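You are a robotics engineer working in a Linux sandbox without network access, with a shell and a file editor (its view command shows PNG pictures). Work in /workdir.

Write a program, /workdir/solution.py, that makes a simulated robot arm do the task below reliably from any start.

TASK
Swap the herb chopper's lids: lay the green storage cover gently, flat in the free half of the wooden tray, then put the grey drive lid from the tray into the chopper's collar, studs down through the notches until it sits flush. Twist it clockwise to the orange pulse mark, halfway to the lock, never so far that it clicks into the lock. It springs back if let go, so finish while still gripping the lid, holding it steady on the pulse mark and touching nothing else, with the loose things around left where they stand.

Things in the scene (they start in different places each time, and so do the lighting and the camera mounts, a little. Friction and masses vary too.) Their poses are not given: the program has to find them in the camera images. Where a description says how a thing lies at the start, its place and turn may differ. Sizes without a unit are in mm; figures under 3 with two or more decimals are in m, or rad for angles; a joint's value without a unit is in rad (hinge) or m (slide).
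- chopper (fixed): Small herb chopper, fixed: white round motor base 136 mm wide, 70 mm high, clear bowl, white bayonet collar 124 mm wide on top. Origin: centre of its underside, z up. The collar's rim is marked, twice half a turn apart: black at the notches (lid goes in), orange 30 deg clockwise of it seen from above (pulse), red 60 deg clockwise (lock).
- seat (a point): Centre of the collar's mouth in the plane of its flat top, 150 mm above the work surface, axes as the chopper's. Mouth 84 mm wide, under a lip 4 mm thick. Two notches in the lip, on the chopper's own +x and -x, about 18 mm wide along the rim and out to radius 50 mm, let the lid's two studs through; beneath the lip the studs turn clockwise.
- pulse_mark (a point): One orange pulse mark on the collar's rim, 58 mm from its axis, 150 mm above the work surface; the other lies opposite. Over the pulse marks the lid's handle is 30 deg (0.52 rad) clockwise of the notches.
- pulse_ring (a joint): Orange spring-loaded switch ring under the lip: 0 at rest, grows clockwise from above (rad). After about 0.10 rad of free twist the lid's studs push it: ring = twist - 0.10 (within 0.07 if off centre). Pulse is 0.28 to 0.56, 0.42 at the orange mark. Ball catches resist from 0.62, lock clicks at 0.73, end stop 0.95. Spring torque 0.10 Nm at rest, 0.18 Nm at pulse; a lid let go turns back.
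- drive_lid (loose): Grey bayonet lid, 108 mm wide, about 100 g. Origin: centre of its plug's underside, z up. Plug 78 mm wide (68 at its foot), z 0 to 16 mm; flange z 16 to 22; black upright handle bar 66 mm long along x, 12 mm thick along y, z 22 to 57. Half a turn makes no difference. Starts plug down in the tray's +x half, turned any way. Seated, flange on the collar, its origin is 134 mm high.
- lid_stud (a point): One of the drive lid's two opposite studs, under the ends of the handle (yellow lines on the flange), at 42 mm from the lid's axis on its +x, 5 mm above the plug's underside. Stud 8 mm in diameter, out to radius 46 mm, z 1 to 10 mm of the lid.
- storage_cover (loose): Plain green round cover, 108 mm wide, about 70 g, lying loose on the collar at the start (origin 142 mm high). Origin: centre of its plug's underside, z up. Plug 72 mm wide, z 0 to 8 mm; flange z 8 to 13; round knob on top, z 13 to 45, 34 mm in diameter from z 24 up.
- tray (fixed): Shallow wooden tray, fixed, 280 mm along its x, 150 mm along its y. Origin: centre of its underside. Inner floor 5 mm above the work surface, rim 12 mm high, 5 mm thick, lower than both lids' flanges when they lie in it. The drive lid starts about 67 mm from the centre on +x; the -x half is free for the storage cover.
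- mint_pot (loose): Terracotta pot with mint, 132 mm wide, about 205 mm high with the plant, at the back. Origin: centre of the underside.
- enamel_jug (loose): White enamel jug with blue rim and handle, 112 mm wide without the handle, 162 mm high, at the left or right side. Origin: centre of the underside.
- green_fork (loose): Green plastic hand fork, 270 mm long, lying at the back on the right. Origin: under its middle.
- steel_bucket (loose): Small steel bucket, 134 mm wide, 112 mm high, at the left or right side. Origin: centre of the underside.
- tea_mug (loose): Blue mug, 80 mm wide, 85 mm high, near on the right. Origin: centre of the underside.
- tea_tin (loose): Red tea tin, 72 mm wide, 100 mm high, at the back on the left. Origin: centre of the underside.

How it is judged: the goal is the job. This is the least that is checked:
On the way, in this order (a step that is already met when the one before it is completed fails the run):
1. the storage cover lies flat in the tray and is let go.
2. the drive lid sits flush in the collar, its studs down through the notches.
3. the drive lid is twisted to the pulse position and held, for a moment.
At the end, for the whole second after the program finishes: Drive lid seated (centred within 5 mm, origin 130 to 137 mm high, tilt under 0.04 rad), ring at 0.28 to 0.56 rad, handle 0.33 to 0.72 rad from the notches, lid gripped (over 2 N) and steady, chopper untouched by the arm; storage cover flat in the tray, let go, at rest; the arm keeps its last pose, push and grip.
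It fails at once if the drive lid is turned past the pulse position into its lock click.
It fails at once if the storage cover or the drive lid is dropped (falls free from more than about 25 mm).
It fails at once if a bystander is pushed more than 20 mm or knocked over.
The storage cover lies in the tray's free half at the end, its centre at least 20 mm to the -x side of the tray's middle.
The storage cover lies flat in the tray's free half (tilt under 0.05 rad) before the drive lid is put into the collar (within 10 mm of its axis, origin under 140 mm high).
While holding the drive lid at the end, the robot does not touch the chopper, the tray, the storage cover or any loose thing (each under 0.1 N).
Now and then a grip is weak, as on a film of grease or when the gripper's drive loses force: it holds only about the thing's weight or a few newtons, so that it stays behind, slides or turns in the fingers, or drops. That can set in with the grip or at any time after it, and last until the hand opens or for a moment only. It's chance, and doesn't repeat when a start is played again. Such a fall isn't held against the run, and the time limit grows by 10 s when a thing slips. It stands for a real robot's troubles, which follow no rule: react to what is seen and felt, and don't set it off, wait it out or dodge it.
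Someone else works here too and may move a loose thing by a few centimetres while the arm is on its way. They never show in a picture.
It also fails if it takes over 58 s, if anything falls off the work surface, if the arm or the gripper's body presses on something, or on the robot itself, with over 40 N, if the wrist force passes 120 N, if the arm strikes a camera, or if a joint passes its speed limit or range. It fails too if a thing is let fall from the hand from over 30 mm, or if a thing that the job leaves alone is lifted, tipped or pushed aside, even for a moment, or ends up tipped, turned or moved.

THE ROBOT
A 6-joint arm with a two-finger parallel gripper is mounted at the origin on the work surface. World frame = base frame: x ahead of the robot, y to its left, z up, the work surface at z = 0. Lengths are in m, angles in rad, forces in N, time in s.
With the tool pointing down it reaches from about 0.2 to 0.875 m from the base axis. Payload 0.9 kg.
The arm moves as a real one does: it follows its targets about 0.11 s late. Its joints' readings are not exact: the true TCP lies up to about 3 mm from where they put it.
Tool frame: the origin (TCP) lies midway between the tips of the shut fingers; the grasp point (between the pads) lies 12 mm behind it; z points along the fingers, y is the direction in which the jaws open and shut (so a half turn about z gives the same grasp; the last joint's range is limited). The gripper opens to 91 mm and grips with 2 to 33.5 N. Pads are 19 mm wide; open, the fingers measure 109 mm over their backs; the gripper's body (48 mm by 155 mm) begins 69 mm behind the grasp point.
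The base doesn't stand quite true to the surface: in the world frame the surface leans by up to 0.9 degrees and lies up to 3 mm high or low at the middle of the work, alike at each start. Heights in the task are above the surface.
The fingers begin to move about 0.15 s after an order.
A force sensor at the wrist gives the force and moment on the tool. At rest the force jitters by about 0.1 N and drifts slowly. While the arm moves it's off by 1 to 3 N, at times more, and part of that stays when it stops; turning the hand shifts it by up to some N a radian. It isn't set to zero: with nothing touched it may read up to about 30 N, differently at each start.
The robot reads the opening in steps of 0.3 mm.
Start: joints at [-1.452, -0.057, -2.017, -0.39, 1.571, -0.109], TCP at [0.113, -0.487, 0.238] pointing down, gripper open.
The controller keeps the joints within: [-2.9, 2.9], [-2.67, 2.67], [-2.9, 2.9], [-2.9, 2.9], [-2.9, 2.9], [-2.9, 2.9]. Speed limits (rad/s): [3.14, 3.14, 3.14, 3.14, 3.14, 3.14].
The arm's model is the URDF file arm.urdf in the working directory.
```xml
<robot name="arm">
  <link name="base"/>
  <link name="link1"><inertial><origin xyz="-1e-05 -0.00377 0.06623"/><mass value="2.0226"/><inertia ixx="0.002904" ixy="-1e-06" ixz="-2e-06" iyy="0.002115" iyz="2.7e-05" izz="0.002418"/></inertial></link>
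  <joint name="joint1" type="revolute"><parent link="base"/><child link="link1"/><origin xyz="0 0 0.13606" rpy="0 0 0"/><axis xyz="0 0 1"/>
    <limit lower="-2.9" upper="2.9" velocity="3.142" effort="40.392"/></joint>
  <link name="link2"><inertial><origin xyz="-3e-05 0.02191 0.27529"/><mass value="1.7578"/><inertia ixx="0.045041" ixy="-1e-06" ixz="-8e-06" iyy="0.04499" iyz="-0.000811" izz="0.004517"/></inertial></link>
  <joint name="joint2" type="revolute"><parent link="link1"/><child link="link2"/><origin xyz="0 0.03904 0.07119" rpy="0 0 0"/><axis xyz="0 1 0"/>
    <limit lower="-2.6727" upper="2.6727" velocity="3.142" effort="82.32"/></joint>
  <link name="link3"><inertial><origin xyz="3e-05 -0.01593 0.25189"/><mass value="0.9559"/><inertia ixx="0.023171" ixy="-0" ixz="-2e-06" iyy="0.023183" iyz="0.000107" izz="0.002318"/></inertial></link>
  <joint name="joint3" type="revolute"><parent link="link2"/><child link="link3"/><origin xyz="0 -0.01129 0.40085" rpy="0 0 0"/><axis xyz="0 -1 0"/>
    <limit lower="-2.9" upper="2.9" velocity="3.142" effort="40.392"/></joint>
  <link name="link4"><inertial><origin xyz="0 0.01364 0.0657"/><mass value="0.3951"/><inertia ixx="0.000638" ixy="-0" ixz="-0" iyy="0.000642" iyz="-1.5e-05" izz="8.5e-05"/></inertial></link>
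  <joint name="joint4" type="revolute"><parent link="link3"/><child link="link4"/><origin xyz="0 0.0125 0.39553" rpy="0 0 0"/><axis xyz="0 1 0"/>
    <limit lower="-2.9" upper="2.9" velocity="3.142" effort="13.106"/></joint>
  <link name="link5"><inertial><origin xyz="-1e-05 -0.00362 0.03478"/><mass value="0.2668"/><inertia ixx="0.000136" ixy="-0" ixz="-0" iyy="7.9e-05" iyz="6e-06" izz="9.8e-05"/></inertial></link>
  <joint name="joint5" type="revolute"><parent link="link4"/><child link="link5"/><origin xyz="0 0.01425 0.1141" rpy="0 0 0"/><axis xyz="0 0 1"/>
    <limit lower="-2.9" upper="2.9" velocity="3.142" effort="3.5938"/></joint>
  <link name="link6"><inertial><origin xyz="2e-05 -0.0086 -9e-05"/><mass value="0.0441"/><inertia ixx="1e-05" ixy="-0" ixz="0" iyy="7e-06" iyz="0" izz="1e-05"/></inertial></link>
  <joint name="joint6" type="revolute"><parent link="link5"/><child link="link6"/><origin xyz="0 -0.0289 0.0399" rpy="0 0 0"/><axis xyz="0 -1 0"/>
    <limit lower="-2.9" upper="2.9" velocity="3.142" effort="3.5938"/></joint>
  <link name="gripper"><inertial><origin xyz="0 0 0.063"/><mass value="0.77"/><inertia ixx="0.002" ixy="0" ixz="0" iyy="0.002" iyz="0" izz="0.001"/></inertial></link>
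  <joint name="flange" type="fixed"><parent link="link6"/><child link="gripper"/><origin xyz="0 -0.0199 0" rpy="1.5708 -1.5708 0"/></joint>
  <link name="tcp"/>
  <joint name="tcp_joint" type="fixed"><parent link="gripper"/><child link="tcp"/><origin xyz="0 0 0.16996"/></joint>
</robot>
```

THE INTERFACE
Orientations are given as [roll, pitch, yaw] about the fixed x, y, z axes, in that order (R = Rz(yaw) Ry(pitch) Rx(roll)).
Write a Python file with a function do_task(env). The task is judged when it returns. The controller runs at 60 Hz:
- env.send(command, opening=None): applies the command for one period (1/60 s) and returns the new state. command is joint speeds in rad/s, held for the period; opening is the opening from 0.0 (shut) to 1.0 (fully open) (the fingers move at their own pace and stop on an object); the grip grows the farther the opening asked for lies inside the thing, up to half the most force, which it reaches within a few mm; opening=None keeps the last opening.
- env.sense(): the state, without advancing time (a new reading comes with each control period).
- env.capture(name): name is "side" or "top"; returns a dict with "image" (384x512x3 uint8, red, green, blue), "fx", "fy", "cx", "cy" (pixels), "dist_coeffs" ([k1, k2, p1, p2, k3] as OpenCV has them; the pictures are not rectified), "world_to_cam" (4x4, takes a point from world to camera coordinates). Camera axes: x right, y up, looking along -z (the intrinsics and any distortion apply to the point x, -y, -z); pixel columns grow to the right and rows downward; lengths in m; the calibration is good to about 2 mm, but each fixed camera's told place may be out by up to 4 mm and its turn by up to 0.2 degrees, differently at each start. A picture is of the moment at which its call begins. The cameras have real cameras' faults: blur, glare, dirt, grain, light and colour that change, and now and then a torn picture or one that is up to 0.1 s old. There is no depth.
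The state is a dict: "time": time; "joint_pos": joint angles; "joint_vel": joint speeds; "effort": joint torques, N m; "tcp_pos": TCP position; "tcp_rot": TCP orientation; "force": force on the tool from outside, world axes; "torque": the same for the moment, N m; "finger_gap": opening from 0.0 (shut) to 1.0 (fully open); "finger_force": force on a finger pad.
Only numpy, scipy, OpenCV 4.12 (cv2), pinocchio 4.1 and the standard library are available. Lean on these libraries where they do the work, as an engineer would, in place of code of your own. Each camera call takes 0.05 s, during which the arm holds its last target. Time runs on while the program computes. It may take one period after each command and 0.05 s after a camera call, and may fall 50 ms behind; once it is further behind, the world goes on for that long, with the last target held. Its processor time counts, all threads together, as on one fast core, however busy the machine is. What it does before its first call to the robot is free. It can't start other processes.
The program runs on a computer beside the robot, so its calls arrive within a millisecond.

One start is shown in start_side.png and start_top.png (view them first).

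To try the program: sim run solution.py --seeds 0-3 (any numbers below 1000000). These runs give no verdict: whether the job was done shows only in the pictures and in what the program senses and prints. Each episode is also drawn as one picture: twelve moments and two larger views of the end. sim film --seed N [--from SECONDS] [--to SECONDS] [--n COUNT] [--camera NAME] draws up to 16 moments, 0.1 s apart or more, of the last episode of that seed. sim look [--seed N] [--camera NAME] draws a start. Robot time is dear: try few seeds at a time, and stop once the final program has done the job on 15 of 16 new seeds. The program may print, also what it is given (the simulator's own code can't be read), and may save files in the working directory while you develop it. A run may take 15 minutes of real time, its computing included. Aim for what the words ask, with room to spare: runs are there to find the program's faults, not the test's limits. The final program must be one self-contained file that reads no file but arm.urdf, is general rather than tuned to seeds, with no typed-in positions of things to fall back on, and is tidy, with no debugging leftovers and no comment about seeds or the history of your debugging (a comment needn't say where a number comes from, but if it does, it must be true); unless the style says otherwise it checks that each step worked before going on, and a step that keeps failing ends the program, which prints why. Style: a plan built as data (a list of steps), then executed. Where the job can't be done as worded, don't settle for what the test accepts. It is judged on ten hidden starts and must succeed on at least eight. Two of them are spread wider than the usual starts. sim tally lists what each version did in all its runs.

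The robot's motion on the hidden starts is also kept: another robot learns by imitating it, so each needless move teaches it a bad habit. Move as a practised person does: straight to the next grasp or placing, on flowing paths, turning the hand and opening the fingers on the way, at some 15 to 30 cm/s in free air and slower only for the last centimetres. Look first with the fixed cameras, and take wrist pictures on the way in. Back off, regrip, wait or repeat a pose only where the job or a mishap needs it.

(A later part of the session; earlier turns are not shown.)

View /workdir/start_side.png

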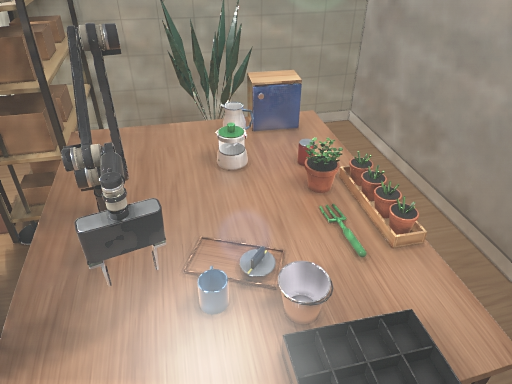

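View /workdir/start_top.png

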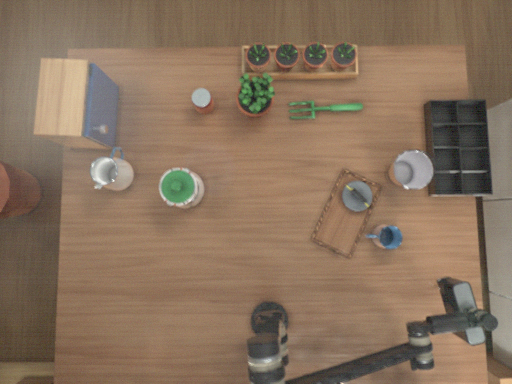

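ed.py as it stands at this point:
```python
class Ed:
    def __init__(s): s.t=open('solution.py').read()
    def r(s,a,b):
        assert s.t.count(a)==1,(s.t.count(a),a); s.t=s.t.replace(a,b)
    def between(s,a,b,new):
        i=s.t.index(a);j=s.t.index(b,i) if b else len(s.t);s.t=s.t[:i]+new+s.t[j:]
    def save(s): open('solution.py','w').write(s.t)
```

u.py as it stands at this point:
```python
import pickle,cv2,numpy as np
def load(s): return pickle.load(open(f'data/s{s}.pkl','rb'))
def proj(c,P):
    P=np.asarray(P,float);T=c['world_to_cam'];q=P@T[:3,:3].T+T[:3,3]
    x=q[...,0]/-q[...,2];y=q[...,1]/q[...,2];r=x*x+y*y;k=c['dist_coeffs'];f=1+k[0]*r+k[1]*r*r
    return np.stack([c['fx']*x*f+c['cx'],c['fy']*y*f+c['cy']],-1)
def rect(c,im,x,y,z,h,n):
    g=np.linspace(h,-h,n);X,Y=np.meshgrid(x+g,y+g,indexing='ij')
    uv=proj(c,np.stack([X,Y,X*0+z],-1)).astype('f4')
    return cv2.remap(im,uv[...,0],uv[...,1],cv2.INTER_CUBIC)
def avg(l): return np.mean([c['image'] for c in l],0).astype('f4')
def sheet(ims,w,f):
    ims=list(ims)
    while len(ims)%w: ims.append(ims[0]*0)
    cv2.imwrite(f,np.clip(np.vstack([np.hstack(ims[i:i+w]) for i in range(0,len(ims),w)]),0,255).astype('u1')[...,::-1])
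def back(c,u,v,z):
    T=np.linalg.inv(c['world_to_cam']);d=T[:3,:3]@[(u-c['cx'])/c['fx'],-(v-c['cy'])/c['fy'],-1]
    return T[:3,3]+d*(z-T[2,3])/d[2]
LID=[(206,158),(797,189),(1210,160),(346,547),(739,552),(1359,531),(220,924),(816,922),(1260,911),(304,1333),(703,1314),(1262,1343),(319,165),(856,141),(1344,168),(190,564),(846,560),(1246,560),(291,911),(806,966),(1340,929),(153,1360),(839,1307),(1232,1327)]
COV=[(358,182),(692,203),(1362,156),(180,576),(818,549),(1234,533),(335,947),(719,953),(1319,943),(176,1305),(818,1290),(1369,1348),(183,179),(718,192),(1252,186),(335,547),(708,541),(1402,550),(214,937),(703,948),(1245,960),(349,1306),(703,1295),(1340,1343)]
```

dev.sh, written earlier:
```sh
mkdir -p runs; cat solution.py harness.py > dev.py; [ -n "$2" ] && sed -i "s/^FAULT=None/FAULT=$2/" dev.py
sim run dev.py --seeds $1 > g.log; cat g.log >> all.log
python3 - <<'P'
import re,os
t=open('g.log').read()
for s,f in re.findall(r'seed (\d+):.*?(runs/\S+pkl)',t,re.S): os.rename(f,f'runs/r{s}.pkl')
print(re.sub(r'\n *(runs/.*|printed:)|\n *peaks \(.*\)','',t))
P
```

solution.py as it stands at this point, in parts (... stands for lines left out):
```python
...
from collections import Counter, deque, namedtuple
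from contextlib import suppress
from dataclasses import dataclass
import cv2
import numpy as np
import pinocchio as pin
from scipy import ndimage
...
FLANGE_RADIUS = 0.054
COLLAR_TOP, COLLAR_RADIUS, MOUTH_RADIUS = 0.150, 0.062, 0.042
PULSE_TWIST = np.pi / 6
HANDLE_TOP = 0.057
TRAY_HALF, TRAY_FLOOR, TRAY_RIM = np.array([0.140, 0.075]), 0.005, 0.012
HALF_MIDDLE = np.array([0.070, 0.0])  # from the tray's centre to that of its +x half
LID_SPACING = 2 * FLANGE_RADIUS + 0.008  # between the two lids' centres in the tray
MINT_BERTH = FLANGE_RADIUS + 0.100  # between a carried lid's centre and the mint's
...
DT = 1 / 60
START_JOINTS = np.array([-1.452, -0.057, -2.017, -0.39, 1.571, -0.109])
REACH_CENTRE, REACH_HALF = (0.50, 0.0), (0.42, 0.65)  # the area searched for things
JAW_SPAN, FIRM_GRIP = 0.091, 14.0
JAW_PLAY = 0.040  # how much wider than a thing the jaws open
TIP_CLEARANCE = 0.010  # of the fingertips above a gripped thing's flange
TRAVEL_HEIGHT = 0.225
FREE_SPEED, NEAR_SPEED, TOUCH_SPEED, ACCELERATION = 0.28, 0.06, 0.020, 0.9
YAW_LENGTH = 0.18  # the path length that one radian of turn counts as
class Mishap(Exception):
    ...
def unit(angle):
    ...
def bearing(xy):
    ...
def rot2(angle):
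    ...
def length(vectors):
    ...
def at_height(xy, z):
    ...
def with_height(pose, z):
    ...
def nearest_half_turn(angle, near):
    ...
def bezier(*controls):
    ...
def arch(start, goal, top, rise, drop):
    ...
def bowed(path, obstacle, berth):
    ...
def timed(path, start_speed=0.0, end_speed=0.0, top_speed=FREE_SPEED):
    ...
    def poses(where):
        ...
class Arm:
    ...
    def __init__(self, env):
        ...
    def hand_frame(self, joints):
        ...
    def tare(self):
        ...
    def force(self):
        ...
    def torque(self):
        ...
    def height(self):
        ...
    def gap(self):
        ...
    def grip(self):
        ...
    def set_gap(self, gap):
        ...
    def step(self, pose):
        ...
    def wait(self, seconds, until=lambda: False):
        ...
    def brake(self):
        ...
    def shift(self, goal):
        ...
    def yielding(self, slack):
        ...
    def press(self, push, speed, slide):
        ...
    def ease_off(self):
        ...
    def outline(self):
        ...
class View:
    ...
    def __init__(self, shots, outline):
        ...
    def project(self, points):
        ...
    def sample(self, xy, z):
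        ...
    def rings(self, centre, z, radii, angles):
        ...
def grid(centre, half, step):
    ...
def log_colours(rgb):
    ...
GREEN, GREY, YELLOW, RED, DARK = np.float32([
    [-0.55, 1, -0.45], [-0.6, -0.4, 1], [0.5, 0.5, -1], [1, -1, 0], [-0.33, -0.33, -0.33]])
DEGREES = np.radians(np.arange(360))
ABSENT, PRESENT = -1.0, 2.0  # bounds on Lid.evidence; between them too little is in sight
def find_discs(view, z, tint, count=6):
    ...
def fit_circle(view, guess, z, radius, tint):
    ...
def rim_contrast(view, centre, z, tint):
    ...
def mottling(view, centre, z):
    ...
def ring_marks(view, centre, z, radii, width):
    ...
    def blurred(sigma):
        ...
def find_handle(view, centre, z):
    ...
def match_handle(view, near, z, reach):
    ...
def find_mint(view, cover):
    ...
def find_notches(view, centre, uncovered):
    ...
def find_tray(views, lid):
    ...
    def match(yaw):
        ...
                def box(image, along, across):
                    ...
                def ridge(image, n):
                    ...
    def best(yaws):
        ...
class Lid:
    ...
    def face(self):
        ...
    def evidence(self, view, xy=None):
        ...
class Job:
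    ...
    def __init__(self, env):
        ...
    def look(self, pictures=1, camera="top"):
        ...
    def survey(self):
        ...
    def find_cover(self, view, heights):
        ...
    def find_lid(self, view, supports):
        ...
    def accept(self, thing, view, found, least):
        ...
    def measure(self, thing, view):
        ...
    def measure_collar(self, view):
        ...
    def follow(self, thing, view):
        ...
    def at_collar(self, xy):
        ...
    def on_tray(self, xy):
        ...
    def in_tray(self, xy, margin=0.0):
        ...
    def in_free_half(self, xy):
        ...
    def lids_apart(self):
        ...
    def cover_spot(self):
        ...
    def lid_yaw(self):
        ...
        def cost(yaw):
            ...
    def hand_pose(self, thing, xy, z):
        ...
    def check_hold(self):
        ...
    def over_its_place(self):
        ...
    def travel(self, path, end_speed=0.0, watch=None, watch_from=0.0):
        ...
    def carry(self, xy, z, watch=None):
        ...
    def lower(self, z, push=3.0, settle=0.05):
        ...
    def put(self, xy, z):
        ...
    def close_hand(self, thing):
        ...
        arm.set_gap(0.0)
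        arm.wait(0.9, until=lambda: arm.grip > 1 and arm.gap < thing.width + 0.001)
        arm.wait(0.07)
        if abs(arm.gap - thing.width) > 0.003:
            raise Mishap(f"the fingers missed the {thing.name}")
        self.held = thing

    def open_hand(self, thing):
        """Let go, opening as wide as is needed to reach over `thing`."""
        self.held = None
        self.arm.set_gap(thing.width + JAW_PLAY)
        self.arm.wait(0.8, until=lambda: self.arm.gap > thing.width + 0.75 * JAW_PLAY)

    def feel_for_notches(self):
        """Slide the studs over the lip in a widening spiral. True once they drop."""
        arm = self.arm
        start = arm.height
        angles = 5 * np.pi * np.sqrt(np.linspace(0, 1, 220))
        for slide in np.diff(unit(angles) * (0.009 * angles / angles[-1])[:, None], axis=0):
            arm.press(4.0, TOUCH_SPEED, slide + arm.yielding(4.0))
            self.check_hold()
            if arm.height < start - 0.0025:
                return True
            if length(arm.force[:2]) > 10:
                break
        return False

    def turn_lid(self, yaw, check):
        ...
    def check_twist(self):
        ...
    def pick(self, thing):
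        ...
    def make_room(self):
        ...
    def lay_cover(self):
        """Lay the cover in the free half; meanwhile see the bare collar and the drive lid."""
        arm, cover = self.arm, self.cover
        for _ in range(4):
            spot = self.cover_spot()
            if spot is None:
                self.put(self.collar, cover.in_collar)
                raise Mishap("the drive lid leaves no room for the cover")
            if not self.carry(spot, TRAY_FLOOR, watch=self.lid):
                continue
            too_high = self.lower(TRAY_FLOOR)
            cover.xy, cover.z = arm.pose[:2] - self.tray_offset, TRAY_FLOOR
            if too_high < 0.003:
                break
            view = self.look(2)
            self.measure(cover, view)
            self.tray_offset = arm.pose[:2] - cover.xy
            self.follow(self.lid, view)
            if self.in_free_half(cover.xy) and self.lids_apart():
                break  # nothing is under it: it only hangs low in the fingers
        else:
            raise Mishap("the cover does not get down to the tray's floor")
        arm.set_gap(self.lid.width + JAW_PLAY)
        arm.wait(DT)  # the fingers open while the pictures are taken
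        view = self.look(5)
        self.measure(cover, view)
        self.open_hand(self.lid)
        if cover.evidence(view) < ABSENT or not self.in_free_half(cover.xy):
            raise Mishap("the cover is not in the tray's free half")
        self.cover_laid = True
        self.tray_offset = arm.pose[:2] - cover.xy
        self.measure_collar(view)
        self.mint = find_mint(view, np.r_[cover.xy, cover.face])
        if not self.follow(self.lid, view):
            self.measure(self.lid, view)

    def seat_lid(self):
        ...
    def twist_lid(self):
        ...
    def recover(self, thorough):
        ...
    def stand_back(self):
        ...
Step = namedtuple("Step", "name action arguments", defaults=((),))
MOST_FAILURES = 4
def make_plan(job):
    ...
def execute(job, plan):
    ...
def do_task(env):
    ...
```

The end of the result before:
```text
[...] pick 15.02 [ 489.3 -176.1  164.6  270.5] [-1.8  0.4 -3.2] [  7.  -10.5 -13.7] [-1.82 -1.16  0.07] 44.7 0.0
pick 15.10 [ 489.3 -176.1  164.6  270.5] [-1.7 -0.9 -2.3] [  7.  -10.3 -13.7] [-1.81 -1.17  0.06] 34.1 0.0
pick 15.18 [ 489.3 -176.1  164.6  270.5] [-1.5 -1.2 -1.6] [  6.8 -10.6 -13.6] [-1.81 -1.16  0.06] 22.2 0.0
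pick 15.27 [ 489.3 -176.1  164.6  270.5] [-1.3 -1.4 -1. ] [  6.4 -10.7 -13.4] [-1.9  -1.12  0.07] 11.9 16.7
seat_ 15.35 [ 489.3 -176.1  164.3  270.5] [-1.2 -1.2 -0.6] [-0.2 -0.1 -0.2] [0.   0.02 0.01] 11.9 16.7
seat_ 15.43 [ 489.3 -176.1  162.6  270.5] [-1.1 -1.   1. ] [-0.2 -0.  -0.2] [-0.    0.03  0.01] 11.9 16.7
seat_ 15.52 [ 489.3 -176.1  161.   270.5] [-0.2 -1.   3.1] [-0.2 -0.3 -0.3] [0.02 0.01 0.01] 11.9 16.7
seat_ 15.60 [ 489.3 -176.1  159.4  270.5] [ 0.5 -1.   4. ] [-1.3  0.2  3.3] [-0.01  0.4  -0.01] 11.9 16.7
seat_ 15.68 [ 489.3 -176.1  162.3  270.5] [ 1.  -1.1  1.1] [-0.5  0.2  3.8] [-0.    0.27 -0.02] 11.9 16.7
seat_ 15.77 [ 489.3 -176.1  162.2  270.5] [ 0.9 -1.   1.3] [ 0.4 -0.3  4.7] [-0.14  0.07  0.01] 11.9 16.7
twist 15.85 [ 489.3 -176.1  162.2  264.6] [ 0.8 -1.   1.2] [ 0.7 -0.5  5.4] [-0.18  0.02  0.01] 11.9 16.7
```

```bash
cd /workdir; python3 - <<'E'
from ed import *
e=Ed()
e.between('    def open_hand','    def feel_for','''    def start_opening(self, thing):
        """Order the jaws open wide enough for `thing`, and stop pushing down before they move."""
        arm = self.arm
        arm.set_gap(thing.width + JAW_PLAY)
        if self.held and arm.pose[2] < arm.height:
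            arm.shift(with_height(arm.pose, arm.height + 0.0005))
        self.held = None

    def open_hand(self, thing):
        self.start_opening(thing)
        self.arm.wait(0.8, until=lambda: self.arm.gap > thing.width + 0.75 * JAW_PLAY)

''')
e.r('''        arm.set_gap(self.lid.width + JAW_PLAY)
        arm.wait(DT)  # the fingers open while the pictures are taken
        view = self.look(5)
''','''        self.start_opening(self.lid)
        arm.wait(DT)
        view = self.look(5)  # taken while the fingers open
''')
e.save()
E
cat solution.py; awk 'length>100' solution.py
```

```bash
cd /workdir; bash dev.sh 115,134,61,102; cat > endv.py <<'E'
import sys
from u import *
from solution import *
A=[];B=[]
for s in sys.argv[1:]:
    L,V=pickle.load(open(f'runs/r{s}.pkl','rb'));x=V[-1]
    v=View.__new__(View);v.__dict__=dict(x[2],image=x[2]['image'].astype('f4'))
    A.append(v.sample(grid(0,(.08,.08),.0005)@rot2(x[6]).T+x[5],.154)[0])
    c=v.project(np.r_[x[4][0][0],.02]).astype(int);B.append(cv2.resize(v.image[c[1]-28:c[1]+28,c[0]-28:c[0]+28],(321,321),interpolation=cv2.INTER_CUBIC))
sheet(A+B,len(A),'pics/b.png')
E
python3 endv.py 115 134 61 102 204 205
```

View /workdir/pics/b.png

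```text
"""Swap a herb chopper's lids and hold the drive lid on the pulse mark.

The plan is a list of steps (make_plan). Each step checks its own result and raises
Mishap if it failed; the robot then looks again and plans what is left.

The cover travels the drive lid's way in reverse, with the same turns of the hand.
Seeing it in the hand at both ends gives the offset between camera and arm just where
the lid needs it. Touch finds the heights and guides the plug into the collar.

Units are m, rad, N and s. A pose is [x, y, z, yaw] of the TCP, pointing down.
"""
from collections import Counter, deque, namedtuple
from contextlib import suppress
from dataclasses import dataclass

import cv2
import numpy as np
import pinocchio as pin
from scipy import ndimage

# The things
FLANGE_RADIUS = 0.054
COLLAR_TOP, COLLAR_RADIUS, MOUTH_RADIUS = 0.150, 0.062, 0.042
PULSE_TWIST = np.pi / 6
HANDLE_TOP = 0.057
TRAY_HALF, TRAY_FLOOR, TRAY_RIM = np.array([0.140, 0.075]), 0.005, 0.012
HALF_MIDDLE = np.array([0.070, 0.0])  # from the tray's centre to that of its +x half
LID_SPACING = 2 * FLANGE_RADIUS + 0.008  # between the two lids' centres in the tray
MINT_BERTH = FLANGE_RADIUS + 0.100  # between a carried lid's centre and the mint's

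# The robot
DT = 1 / 60
START_JOINTS = np.array([-1.452, -0.057, -2.017, -0.39, 1.571, -0.109])
REACH_CENTRE, REACH_HALF = (0.50, 0.0), (0.42, 0.65)  # the area searched for things
JAW_SPAN, FIRM_GRIP = 0.091, 14.0
JAW_PLAY = 0.040  # how much wider than a thing the jaws open
TIP_CLEARANCE = 0.010  # of the fingertips above a gripped thing's flange
TRAVEL_HEIGHT = 0.225
FREE_SPEED, NEAR_SPEED, TOUCH_SPEED, ACCELERATION = 0.28, 0.06, 0.020, 0.9
YAW_LENGTH = 0.18  # the path length that one radian of turn counts as


class Mishap(Exception):
    """A step did not work."""


# ---------------------------------------------------------------- geometry

def unit(angle):
    return np.stack([np.cos(angle), np.sin(angle)], -1)


def bearing(xy):
    return np.arctan2(xy[1], xy[0])


def rot2(angle):
    return np.array([unit(angle), unit(angle + np.pi / 2)]).T


def length(vectors):
    return np.linalg.norm(vectors, axis=-1)


def at_height(xy, z):
    return np.concatenate([xy, np.broadcast_to(z, xy.shape[:-1])[..., None]], -1)


def with_height(pose, z):
    return np.r_[pose[:2], z, pose[3]]


def nearest_half_turn(angle, near):
    return near + (angle - near + np.pi / 2) % np.pi - np.pi / 2


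def bezier(*controls):
    t = np.linspace(0, 1, 60)[:, None]
    while len(controls) > 1:
        controls = [a + t * (b - a) for a, b in zip(controls, controls[1:])]
    return controls[0]


def arch(start, goal, top, rise, drop):
    """Poses of a rounded path at height `top`, upright for its first `rise` and last `drop`."""
    top = max(top, start[2], goal[2])
    up, down = with_height(start, top), with_height(goal, top)
    leave = with_height(start, min(start[2] + rise, top))
    arrive = with_height(goal, min(goal[2] + drop, top))
    bends = 1.3 * np.array([top - leave[2], top - arrive[2]]) + 0.02
    bends /= max(length((goal - start)[:2]), 1.3 * bends.sum())
    a, b = up + bends[0] * (down - up), down + bends[1] * (up - down)
    return np.vstack([start, bezier(leave, up, a), bezier(b, down, arrive), goal])


def bowed(path, obstacle, berth):
    """The path, bent sideways just enough to pass an obstacle."""
    chord = path[-1, :2] - path[0, :2]
    normal = unit(bearing(chord) + np.pi / 2)
    away = np.r_[normal * np.sign(normal @ (path[0, :2] - obstacle)), 0, 0]
    bow = np.sin(np.pi * length(path[:, :2] - path[0, :2]) / (length(chord) + 1e-9))
    berth = min(berth, length(path[[0, -1], :2] - obstacle).min() - 0.005)
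    for depth in np.linspace(0, 0.08, 9):
        bent = path + depth * np.outer(bow, away)
        if length(bent[:, :2] - obstacle).min() > berth:
            break
    return bent


def timed(path, start_speed=0.0, end_speed=0.0, top_speed=FREE_SPEED):
    """One pose per control period along a path: fast where it is straight, slow at its end."""
    scale = np.array([1, 1, 1, YAW_LENGTH])
    along = np.r_[0, np.cumsum(length(np.diff(path * scale, axis=0)) + 1e-9)]

    def poses(where):
        return np.stack([np.interp(where, along, column) for column in path.T], -1)

    s, ds = np.linspace(0, along[-1], max(int(along[-1] / 0.002), 8), retstep=True)
    curvature = length(np.gradient(np.gradient(poses(s) * scale, ds, axis=0), ds, axis=0))
    speed = np.minimum(top_speed, NEAR_SPEED + 3.0 * (s[-1] - s))
    speed = np.minimum(speed, np.sqrt(ACCELERATION / (curvature + 1e-6)))
    speed[[0, -1]] = start_speed, end_speed
    speed = np.sqrt(np.min(speed ** 2 + 2 * ACCELERATION * np.abs(s - s[:, None]), axis=1))
    t = np.r_[0, np.cumsum(2 * ds / (speed[1:] + speed[:-1]))]
    return poses(np.interp(np.linspace(0, t[-1], int(t[-1] / DT) + 2)[1:], t, s))


# ---------------------------------------------------------------- the arm

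class Arm:
    """Cartesian control of the hand, and what it feels."""

    def __init__(self, env):
        self.model = pin.buildModelFromUrdf("arm.urdf")
        self.data = self.model.createData()
        self.tcp = self.model.getFrameId("tcp")
        self.env = env
        self.state = env.sense()
        # At rest the readings lie a few mrad from the controller's targets.
        joints = np.array(self.state["joint_pos"])
        self.joints = joints + np.clip(START_JOINTS - joints, -0.004, 0.004)
        hand = self.hand_frame(self.joints)
        self.pose = np.r_[hand.translation, pin.rpy.matrixToRpy(hand.rotation)[2]]
        self.velocity = np.zeros(4)
        self.opening = 1.0
        self.wrenches = deque([(self.state["force"], self.state["torque"])], maxlen=12)
        self.tare()

    def hand_frame(self, joints):
        pin.framesForwardKinematics(self.model, self.data, np.asarray(joints))
        return self.data.oMf[self.tcp]

    def tare(self):
        moving = self.velocity.any()
        self.zero = np.mean(self.wrenches, axis=0) if moving else np.array(self.wrenches[-1])

    @property
    def force(self):
        return self.state["force"] - self.zero[0]

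    @property
    def torque(self):
        return self.state["torque"] - self.zero[1]

    @property
    def height(self):
        return self.state["tcp_pos"][2]

    @property
    def gap(self):
        return self.state["finger_gap"] * JAW_SPAN

    @property
    def grip(self):
        return self.state["finger_force"]

    def set_gap(self, gap):
        self.opening = gap / JAW_SPAN

    def step(self, pose):
        """Aim at a pose for one control period."""
        rotation = pin.rpy.rpyToMatrix(np.pi, 0.0, pose[3])
        joints = self.joints.copy()
        for _ in range(2):
            hand = self.hand_frame(joints)
            error = np.r_[pose[:3] - hand.translation, pin.log3(rotation @ hand.rotation.T)]
            jacobian = pin.computeFrameJacobian(
                self.model, self.data, joints, self.tcp, pin.LOCAL_WORLD_ALIGNED)
            joints += np.linalg.solve(jacobian, error)
        speeds = (joints - self.joints) / DT
        speeds /= max(1.0, np.abs(speeds).max() / 2.4)
        self.joints += speeds * DT
        self.velocity, self.pose = (pose - self.pose) / DT, np.array(pose)
        self.state = self.env.send(speeds, self.opening)
        self.wrenches.append((self.state["force"], self.state["torque"]))

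    def wait(self, seconds, until=lambda: False):
        for _ in range(round(seconds / DT)):
            self.step(self.pose)
            if until():
                break

    def brake(self):
        periods = 2 + round(length(self.velocity[:3]) / (2 * ACCELERATION * DT))
        for velocity in np.linspace(self.velocity, np.zeros(4), periods)[1:]:
            self.step(self.pose + velocity * DT)

    def shift(self, goal):
        """A short straight move."""
        for pose in timed(np.array([self.pose, goal])):
            self.step(pose)

    def yielding(self, slack):
        """One period's sideways move with the force on the hand, beyond `slack`."""
        side = self.force[:2]
        return unit(bearing(side)) * np.clip(0.005 * (length(side) - slack), 0, 0.015) * DT

    def press(self, push, speed, slide):
        """One period of sinking, or of pushing down once in contact, and sliding sideways."""
        load = self.force[2]
        if load < 0.5 * push:
            sink = speed * min(1 - load / push, 1)
        else:
            sink = np.clip(0.002 * (push - load), -0.02, 0.02)
        self.step(self.pose + np.r_[slide, -sink * DT, 0])

    def ease_off(self):
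        """On touching down, take back the target's lead over the lagging arm."""
        self.step(with_height(self.pose, max(self.pose[2], self.height - 0.001)))

    def outline(self):
        """The corners of the hand's boxes, and the arm's links as (end, end, radius)."""
        hand = self.hand_frame(self.state["joint_pos"])
        boxes = [np.array([hand.act(np.array([i * x, j * y, -z]))
                           for i in (-1, 1) for j in (-1, 1) for z in heights])
                 for x, y, heights in ((0.024, 0.078, (0.081, 0.155)),
                                       (0.010, self.gap / 2 + 0.010, (0.0, 0.081)))]
        elbow, wrist, knuckle, head = (self.data.oMi[i] for i in (3, 4, 5, 6))
        offset = np.array([0, -0.016, 0])
        return boxes, [(elbow.act(offset), wrist.act(1.8 * offset), 0.026),
                       (wrist.act(2 * offset), wrist.act(-offset), 0.036),
                       (wrist.act(-offset), knuckle.act(np.array([0, 0, 0.04])), 0.022),
                       (head.act(-3 * offset), hand.act(np.array([0, 0, -0.15])), 0.022)]


# ---------------------------------------------------------------- seeing

class View:
    """The mean of some pictures from one camera, looked up by world position."""

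    def __init__(self, shots, outline):
        shot = shots[0]
        self.image = np.mean([s["image"] for s in shots], axis=0, dtype=np.float32)
        self.to_camera = np.asarray(shot["world_to_cam"])
        self.eye = np.linalg.inv(self.to_camera)[:3, 3]
        self.focal = np.array([shot["fx"], shot["fy"]])
        self.centre = np.array([shot["cx"], shot["cy"]])
        self.distortion = shot["dist_coeffs"]
        self.clear = np.ones(self.image.shape[:2], np.uint8)
        boxes, links = outline
        for corners in boxes:
            hull = cv2.convexHull(self.project(corners).round().astype(np.int32))
            cv2.fillConvexPoly(self.clear, hull, 0)
        for a, b, radius in links:
            ends = self.project(np.array([a, b])).round().astype(int).tolist()
            cv2.line(self.clear, *ends, 0, round(2 * radius * self.focal[0] / length(a - self.eye)))

    def project(self, points):
        p = points @ self.to_camera[:3, :3].T + self.to_camera[:3, 3]
        x, y = -p[..., 0] / p[..., 2], p[..., 1] / p[..., 2]
        k1, k2, p1, p2, k3 = self.distortion
        r = x * x + y * y
        radial = 1 + r * (k1 + r * (k2 + r * k3))
        u = x * radial + 2 * p1 * x * y + p2 * (r + 2 * x * x)
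        v = y * radial + 2 * p2 * x * y + p1 * (r + 2 * y * y)
        return np.stack([u, v], -1) * self.focal + self.centre

    def sample(self, xy, z):
        """The colours at a 2D array of places, and whether the arm leaves each in sight."""
        uv = self.project(at_height(xy, z)).astype(np.float32)
        rgb = cv2.remap(self.image, uv, None, cv2.INTER_CUBIC, borderMode=cv2.BORDER_REPLICATE)
        return rgb, cv2.remap(self.clear, uv, None, cv2.INTER_NEAREST) > 0

    def rings(self, centre, z, radii, angles):
        return self.sample(centre + unit(angles)[:, None] * np.asarray(radii)[:, None], z)


def grid(centre, half, step):
    axes = [np.arange(-round(h / step), round(h / step) + 1) * step for h in half]
    return np.stack(np.meshgrid(*axes, indexing="ij"), -1) + centre


def log_colours(rgb):
    return np.log(np.maximum(rgb, 0) + 10)


# Mixes of red, green and blue in which a colour stands out from what lies around it.
GREEN, GREY, YELLOW, RED, DARK = np.float32([
    [-0.55, 1, -0.45], [-0.6, -0.4, 1], [0.5, 0.5, -1], [1, -1, 0], [-0.33, -0.33, -0.33]])
DEGREES = np.radians(np.arange(360))
ABSENT, PRESENT = -1.0, 2.0  # bounds on Lid.evidence; between them too little is in sight


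def find_discs(view, z, tint, count=6):
    """The best matches to a flange of this tint, as (correlation, centre)."""
    step, n = 0.004, 17
    xy = grid(REACH_CENTRE, REACH_HALF, step)
    radius = length(grid(0, (n * step, n * step), step))
    disc = np.clip((FLANGE_RADIUS - radius) / 0.006 + 0.5, 0, 1).astype(np.float32)
    rgb, clear = view.sample(xy, z)
    tinted = cv2.GaussianBlur(log_colours(rgb) @ tint, (0, 0), 0.7)
    match = cv2.matchTemplate(tinted, disc, cv2.TM_CCOEFF_NORMED) * clear[n:-n, n:-n]
    i, j = np.nonzero(match == cv2.dilate(match, np.ones((15, 15), np.uint8)))
    return [(match[i[k], j[k]], xy[i[k] + n, j[k] + n]) for k in np.argsort(-match[i, j])[:count]]


def fit_circle(view, guess, z, radius, tint):
    """The centre of a tinted disc, from as much of its edge as is in sight."""
    angles, offsets = DEGREES[::4], np.linspace(-0.007, 0.007, 15)
    centre, normals = np.array(guess), unit(angles)
    for _ in range(8):
        rgb, clear = view.rings(centre, z, radius + offsets, angles)
        profiles = ndimage.gaussian_filter(rgb @ tint, (0.7, 1.0), mode=("wrap", "nearest"))
        slopes = np.maximum(-np.diff(profiles, axis=1), 0) ** 2 + 1e-9
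        edges = slopes @ (offsets[1:] + offsets[:-1]) / 2 / slopes.sum(1)
        contrast = np.maximum(profiles[:, 2] - profiles[:, -3], 0) * clear[:, 2:-2].all(1)
        weights = np.minimum(contrast / (0.6 * contrast.max() + 1e-6), 1) ** 2
        weighted = normals.T * weights / (1 + (edges / 0.002) ** 2)
        prior = 0.2  # holds the centre to the guess in directions that the edge leaves open
        centre += np.linalg.solve(weighted @ normals + prior * np.eye(2),
                                  weighted @ edges + prior * (guess - centre))
    return centre


def rim_contrast(view, centre, z, tint):
    """The step in tint across each part of a flange's edge that is in sight."""
    rgb, clear = view.rings(centre, z, FLANGE_RADIUS + np.array([-9, -6, 6, 9]) / 1000, DEGREES[::6])
    steps = log_colours(rgb) @ tint @ [0.5, 0.5, -0.5, -0.5]
    return steps[clear.all(1)]


def mottling(view, centre, z):
    """How uneven a disc's brightness is: little on a lid, much on foliage."""
    rgb, _ = view.rings(centre, z, (0.028, 0.036, 0.044), DEGREES[::6])
    return np.std(log_colours(rgb) @ DARK)


def ring_marks(view, centre, z, radii, width):
    """Per degree of a half turn: how the colour on a ring differs from that beside it."""
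    rgb, clear = view.rings(centre, z, radii, DEGREES)
    colours, clear = log_colours(rgb).mean(1), clear.all(1)[:, None].astype(float)

    def blurred(sigma):
        total, weight = (ndimage.gaussian_filter1d(a, sigma, axis=0, mode="wrap")
< truncated lines 355-649 >
...arm.velocity[2] > 0:
                raise Mishap(f"the grip on the {self.held.name} is weak")
            if length(arm.force) > 14:
                arm.step(np.r_[arm.state["tcp_pos"], arm.pose[3]])
                arm.wait(0.1)
                raise Mishap("the hand ran into something")
            if watch and length((pose - path[-1])[:3]) < watch_from:
                if self.follow(watch, self.look()):
                    return False
                watch = None
        arm.tare()
        return True

    def carry(self, xy, z, watch=None):
        """Bring the held thing low over a place, still sinking. False as for travel."""
        arm = self.arm
        goal = self.hand_pose(self.held, xy, z)
        over_collar = goal[2] - z + COLLAR_TOP
        within_tray = self.in_tray(xy) and self.in_tray(arm.pose[:2], -0.06)
        top = goal[2] + 0.028 if within_tray else over_collar + 0.032
        if self.held is self.cover and self.held.z <= TRAY_FLOOR and self.in_tray(xy):
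            top = goal[2] + HANDLE_TOP + 0.010
        entry = over_collar + 0.006 if self.at_collar(xy) else goal[2] + 0.016
        path = arch(arm.pose, with_height(goal, entry), top, 0.018, 0.006)
        return self.travel(bowed(path, self.mint, MINT_BERTH), 0.8 * NEAR_SPEED, watch, 0.035)

    def lower(self, z, push=3.0, settle=0.05):
        """Sink, yielding sideways, until the held thing rests. Returns how far above z that is."""
        arm = self.arm
        expected = z + self.held.flange + TIP_CLEARANCE
        heights, touched = deque(maxlen=round(settle / DT) + 1), False
        for _ in range(round(5 / DT)):
            above = arm.pose[2] - expected
            arm.press(push, np.clip(2.0 * above, TOUCH_SPEED, 2 * NEAR_SPEED), arm.yielding(1.3))
            self.check_hold()
            if arm.force[2] > 0.6 * push:
                heights.append(arm.height)
                if not touched:
                    touched = True
                    arm.ease_off()
            else:
                heights.clear()
            if len(heights) == heights.maxlen and heights[0] - heights[-1] < 0.0003:
                return arm.height - expected
            if above < -0.025:
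                break
        raise Mishap(f"the {self.held.name} does not come to rest")

    def put(self, xy, z):
        """Carry the held thing to a place, set it down and let go of it."""
        thing = self.held
        self.carry(xy, z)
        self.lower(z)
        self.open_hand(thing)
        thing.xy, thing.z = xy, z

    def close_hand(self, thing):
        arm = self.arm
        arm.set_gap(0.0)
        arm.wait(0.9, until=lambda: arm.grip > 1 and arm.gap < thing.width + 0.001)
        arm.wait(0.07)
        if abs(arm.gap - thing.width) > 0.003:
            raise Mishap(f"the fingers missed the {thing.name}")
        self.held = thing

    def start_opening(self, thing):
        """Order the jaws open wide enough for `thing`, and stop pushing down before they move."""
        arm = self.arm
        arm.set_gap(thing.width + JAW_PLAY)
        if self.held and arm.pose[2] < arm.height:
            arm.shift(with_height(arm.pose, arm.height + 0.0005))
        self.held = None

    def open_hand(self, thing):
        self.start_opening(thing)
        self.arm.wait(0.8, until=lambda: self.arm.gap > thing.width + 0.75 * JAW_PLAY)

    def feel_for_notches(self):
        """Slide the studs over the lip in a widening spiral. True once they drop."""
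        arm = self.arm
        start = arm.height
        angles = 5 * np.pi * np.sqrt(np.linspace(0, 1, 220))
        for slide in np.diff(unit(angles) * (0.009 * angles / angles[-1])[:, None], axis=0):
            arm.press(4.0, TOUCH_SPEED, slide + arm.yielding(4.0))
            self.check_hold()
            if arm.height < start - 0.0025:
                return True
            if length(arm.force[:2]) > 10:
                break
        return False

    def turn_lid(self, yaw, check):
        """Turn the seated lid, letting the collar centre it."""
        arm = self.arm
        start = arm.pose[3]
        for t in np.linspace(0, 1, round(1.45 * np.sqrt(abs(yaw - start)) / DT) + 2):
            lift = 0.002 * max(arm.force[2] - 12, 0) * DT
            arm.step(np.r_[arm.pose[:3] + np.r_[arm.yielding(2.5), lift],
                           start + (yaw - start) * t * t * (3 - 2 * t)])
            check()

    def check_twist(self):
        """A handle that lags behind the hand wedges the jaws open."""
        self.check_hold()
        if self.arm.grip < FIRM_GRIP or self.arm.gap > self.lid.width + 0.0012:
            raise Mishap("the drive lid is not held firmly")

    # ---- the plan's actions

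    def pick(self, thing):
        """Reach over the knob or handle and grip it."""
        arm = self.arm
        arm.set_gap(thing.width + JAW_PLAY)
        watch = thing if thing is self.cover or thing.z <= TRAY_FLOOR else None
        hover, speed = (0.035, 0.5 * NEAR_SPEED) if thing.fallen else (0.018, NEAR_SPEED)
        for _ in range(3):
            goal = self.hand_pose(thing, thing.xy, thing.z)
            distance = length((goal - arm.pose)[:2])
            if distance < 0.012 and arm.pose[2] < goal[2] + hover + 0.010:
                arm.tare()
                break
            nearby = distance < 0.06 or self.in_tray(arm.pose[:2]) and self.in_tray(thing.xy)
            top = thing.z + HANDLE_TOP + 0.022 if nearby else TRAVEL_HEIGHT
            entry = with_height(goal, goal[2] + hover)
            path = arch(arm.pose, entry, top if distance > 0.012 else 0.0, 0.028, 0.012)
            if self.travel(path, speed, watch, 0.060):
                break
        else:
            raise Mishap(f"the {thing.name} keeps moving")
        descent = timed(np.array([arm.pose, goal]), length(arm.velocity[:3]), top_speed=speed)
        for pose in [*descent, *[goal] * 4]:
            arm.step(pose)
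            if arm.force[2] > 4:  # the fingertips meet the flange: the thing lies higher
                arm.ease_off()
                thing.z = arm.height - thing.flange - TIP_CLEARANCE / 2
                arm.shift(with_height(goal, thing.face + TIP_CLEARANCE))
                break
        self.close_hand(thing)
        if thing is self.cover:
            self.measure(thing, self.look(3))
            if self.at_collar(thing.xy):
                self.collar_offset = self.tray_offset = arm.pose[:2] - thing.xy
        elif watch and not thing.fallen and thing.evidence(self.look(2)) < ABSENT:
            raise Mishap("the drive lid is gripped off its middle")
        thing.fallen = False

    def make_room(self):
        """Move the drive lid to the middle of its own half of the tray."""
        self.put(self.tray + rot2(self.tray_turn) @ HALF_MIDDLE, TRAY_FLOOR)
        if self.lid.evidence(self.look()) < ABSENT:
            raise Mishap("the drive lid is not where it was put")

    def lay_cover(self):
        """Lay the cover in the free half; meanwhile see the bare collar and the drive lid."""
        arm, cover = self.arm, self.cover
        for _ in range(4):
            spot = self.cover_spot()
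            if spot is None:
                self.put(self.collar, cover.in_collar)
                raise Mishap("the drive lid leaves no room for the cover")
            if not self.carry(spot, TRAY_FLOOR, watch=self.lid):
                continue
            too_high = self.lower(TRAY_FLOOR)
            cover.xy, cover.z = arm.pose[:2] - self.tray_offset, TRAY_FLOOR
            if too_high < 0.003:
                break
            view = self.look(2)
            self.measure(cover, view)
            self.tray_offset = arm.pose[:2] - cover.xy
            self.follow(self.lid, view)
            if self.in_free_half(cover.xy) and self.lids_apart():
                break  # nothing is under it: it only hangs low in the fingers
        else:
            raise Mishap("the cover does not get down to the tray's floor")
        self.start_opening(self.lid)
        arm.wait(DT)
        view = self.look(5)  # taken while the fingers open
        self.measure(cover, view)
        self.open_hand(self.lid)
        if cover.evidence(view) < ABSENT or not self.in_free_half(cover.xy):
            raise Mishap("the cover is not in the tray's free half")
        self.cover_laid = True
        self.tray_offset = arm.pose[:2] - cover.xy
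        self.measure_collar(view)
        self.mint = find_mint(view, np.r_[cover.xy, cover.face])
        if not self.follow(self.lid, view):
            self.measure(self.lid, view)

    def seat_lid(self):
        """Lower the studs through the notches until the flange is on the collar."""
        arm, lid = self.arm, self.lid
        in_notches = abs(arm.pose[3] - self.notches) < 0.15 and lid.z < lid.in_collar + 0.003
        if length(lid.xy - self.collar) < 0.012 and in_notches:
            arm.tare()
        else:
            self.carry(self.collar, lid.in_collar)
        lid.xy, lid.z, lid.turn = self.collar, lid.in_collar, self.notches
        too_high = self.lower(lid.z, 5.0, 0.15)
        if too_high > 0.009 and self.feel_for_notches():
            too_high = self.lower(lid.z, 5.0, 0.15)
        if too_high > 0.005:
            raise Mishap(f"the hand stops {too_high * 1000:.0f} mm too high")
        if too_high < -0.0045:
            raise Mishap("the fingers slide down the handle")

    def twist_lid(self):
        """Twist clockwise to the pulse mark and hold it there against the spring."""
        arm = self.arm
        seated, mark = arm.height, self.notches - PULSE_TWIST
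        self.turn_lid(mark, self.check_twist)
        for _ in range(round(0.5 / DT)):
            arm.step(arm.pose)
            self.check_twist()
        if abs(np.sin(arm.state["tcp_rot"][2] - mark)) > 0.05 or arm.height > seated + 0.002:
            raise Mishap("the drive lid does not turn to the mark")

    # ---- after a mishap

    def recover(self, thorough):
        """Free the hand, and see where the lids are now."""
        arm, thing = self.arm, self.held
        close_by = thing and self.over_its_place()
        arm.brake()
        in_collar = thing is self.lid and self.at_collar(thing.xy)
        with suppress(Mishap):  # if it slips meanwhile, the pictures show where it went
            if close_by and arm.pose[2] > thing.face + TIP_CLEARANCE + 0.002 and arm.force[2] < 2:
                back = self.hand_pose(thing, thing.xy, thing.z)
                arm.shift(np.r_[back[:2], min(arm.pose[2], back[2] + 0.040), arm.pose[3]])
                self.lower(thing.z)
            elif in_collar:
                self.turn_lid(self.notches, self.check_hold)
            elif thing and not close_by:
                self.put(thing.xy, thing.z)
        if self.held and arm.height > thing.face + 0.035 and arm.force[2] < 1.5:
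            raise Mishap(f"the {thing.name} cannot be set down")
        self.open_hand(thing or self.cover)
        if not thorough:
            if in_collar:
                return
            view = self.look(2)
            nearer, other = sorted((self.cover, self.lid), key=lambda t: length(t.xy - arm.pose[:2]))
            least = ABSENT if thing else PRESENT
            if nearer.evidence(view) > least and other.evidence(view) > ABSENT:
                self.measure(nearer, view)
                return
        self.stand_back()

    def stand_back(self):
        """Draw the hand out of the top camera's way and search for both lids."""
        arm, cover, lid = self.arm, self.cover, self.lid
        before = {thing: thing.xy for thing in (cover, lid)}
        radius, direction = length(arm.pose[:2]), bearing(arm.pose)
        for back, aside in ((0.17, 0.0), (0.30, -0.6 * np.sign(direction))):
            xy = unit(direction + aside) * max(radius - back, 0.24)
            goal = np.r_[xy, TRAVEL_HEIGHT, arm.pose[3] + aside]
            self.travel(arch(arm.pose, goal, TRAVEL_HEIGHT, 0.06, 0.0))
            view = self.look(4)
            if (self.find_cover(view, [TRAY_FLOOR, cover.in_collar])
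                    and self.find_lid(view, [(self.collar, lid.in_collar), (cover.xy, cover.face)])):
                break
        else:
            raise Mishap("a lid is out of sight or upside down")
        if length(lid.xy - self.collar) < 0.012:  # the plug is in the mouth
            lid.xy = self.collar
        for thing in (cover, lid):
            thing.fallen |= length(thing.xy - before[thing]) > 0.008
            if thing.z == TRAY_FLOOR and not self.in_tray(thing.xy):
                thing.z = 0.0
        self.cover_laid = self.in_free_half(cover.xy) and (self.cover_laid or self.lids_apart())


# ---------------------------------------------------------------- the plan

Step = namedtuple("Step", "name action arguments", defaults=((),))
MOST_FAILURES = 4


def make_plan(job):
    """The steps that are left, given where the lids are."""
    plan = []
    if not job.cover_laid:
        if job.cover_spot() is None:
            plan += [Step("grip the drive lid that is in the way", job.pick, (job.lid,)),
                     Step("move it to its own half", job.make_room)]
        plan += [Step("grip the storage cover", job.pick, (job.cover,)),
                 Step("lay the cover in the tray", job.lay_cover)]
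    return plan + [Step("grip the drive lid", job.pick, (job.lid,)),
                   Step("seat the drive lid", job.seat_lid),
                   Step("twist to the pulse mark", job.twist_lid)]


def execute(job, plan):
    """Run the steps in turn, planning anew after a mishap, until done or one keeps failing."""
    failures = Counter()
    while plan:
        step = plan.pop(0)
        try:
            step.action(*step.arguments)
        except Mishap as mishap:
            failures[step.name] += 1
            if failures[step.name] == MOST_FAILURES:
                raise Mishap(f"'{step.name}' keeps failing: {mishap}") from mishap
            print(f"'{step.name}' failed: {mishap}.")
            job.recover(thorough=failures[step.name] > 1)
            plan = make_plan(job)


def do_task(env):
    cv2.setNumThreads(1)
    job = Job(env)
    try:
        job.survey()
        execute(job, make_plan(job))
    except Mishap as mishap:
        print(f"Stopped: {mishap}.")
    else:
        print("Done: holding the drive lid on the pulse mark.")
    rgb, clear = view.rings(centre, z, FLANGE_RADIUS + np.array([-9, -6, 6, 9]) / 1000, DEGREES[::6])
        match = sum(cv2.matchTemplate(colours @ tint, cv2.GaussianBlur(np.float32(shape), (0, 0), 1),
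        places = [(xy, TRAY_FLOOR, 0.006) for _, xy in find_discs(view, TRAY_FLOOR + lid.flange, GREY)]
        self.notches = (self.notches + notches) / 2 if abs(notches - self.notches) < 0.1 else notches
            nearer, other = sorted((self.cover, self.lid), key=lambda t: length(t.xy - arm.pose[:2]))
                    and self.find_lid(view, [(self.collar, lid.in_collar), (cover.xy, cover.face)])):
```

```text
seed 115: ran (19.28 s, 0.38 s of it while the program computed): {'wrist_N': 6.45, 'joint_speed': 0.25}
     0.8 survey lid [62. -2.] 2.91 collar [583.2 283.9] 0.45
     9.4 lower -0.4 [-1.2  0.1  4.8] moved 
     9.8 lay_cover lid [63. -2.] 2.91 collar [584.  284.8] 0.45 cover [-64.   0.] off [ 2.7 -5.1] [-3.2 -4.8]
     16.1 lower -0.9 [-1.5 -1.   5.7] moved [-3.2 -0.3]
     17.7 twist [0.7 2.4 6.1] [ 0.35 -0.17  0.34] gap 11.9 z 165.3 [-2.5  0.3]
    Done: holding the drive lid on the pulse mark.
seed 134: ran (20.34 s, 0.38 s of it while the program computed): {'wrist_N': 5.47, 'joint_speed': 0.4}
     0.8 survey lid [62.  2.] 1.92 collar [436.6 346.7] 0.38
     10.1 lower 0.4 [-0.9  0.1  4.8] moved 
     10.5 lay_cover lid [62.  2.] 1.90 collar [436.4 347.1] 0.39 cover [-75.   4.] off [-1.7  1.1] [ 3.9 -2.1]
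     17.2 lower -1.3 [ 0.  -0.6  3.5] moved [ 0. -0.]
     18.7 twist [-0.7 -2.   5.8] [-0.15 -0.07  0.5 ] gap 11.9 z 164.4 [-0. -0.]
    Done: holding the drive lid on the pulse mark.
seed 61: ran (17.82 s, 0.37 s of it while the program computed): {'wrist_N': 6.35, 'joint_speed': 0.27}
     0.8 survey lid [72.  6.] 0.66 collar [536.9 217.1] 0.30
     8.7 lower -0.1 [-1.4  0.4  5.2] moved 
     9.1 lay_cover lid [72.  6.] 0.66 collar [536.9 217.7] 0.30 cover [-71.  -0.] off [ 0.2 -2.1] [ 1.  -1.7]
     14.6 lower -1.0 [ 1.  -0.3  4.3] moved [-0. -0.]
     16.2 twist [2.1 0.2 5.9] [ 0.06 -0.38  0.19] gap 11.9 z 164.9 [-0. -0.]
    Done: holding the drive lid on the pulse mark.
seed 102: ran (19.65 s, 0.4 s of it while the program computed): {'wrist_N': 6.34, 'joint_speed': 0.23}
     0.8 survey lid [38.  8.] 2.79 collar [ 613.3 -211. ] -0.28
    'lay the cover in the tray' failed: the grip on the storage cover is weak.
     5.2 recover None [(array([ 0.614, -0.208]), 0.142), (array([0.527, 0.287]), 0.005)]
     10.0 lower -2.8 [-1.7 -0.8  6.3] moved 
     10.3 lay_cover lid [38.  8.] 2.79 collar [ 613.8 -211.9] -0.28 cover [-83.   1.] off [-1.  -3.9] [ 0.5 -4.7]
     16.5 lower 1.5 [-0.2  0.5  4.4] moved [-0.1  0. ]
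     18.1 twist [-1.5 -1.6  6.6] [-0.09  0.26  0.32] gap 11.9 z 167.5 [-0.1  0. ]
    Done: holding the drive lid on the pulse mark.
seed 61 drawn, picture: /workdir/pics/film_71_61.png
seed 102 drawn, picture: /workdir/pics/film_71_102.png
seed 115 drawn, picture: /workdir/pics/film_71_115.png
seed 134 drawn, picture: /workdir/pics/film_71_134.png
4 run
```

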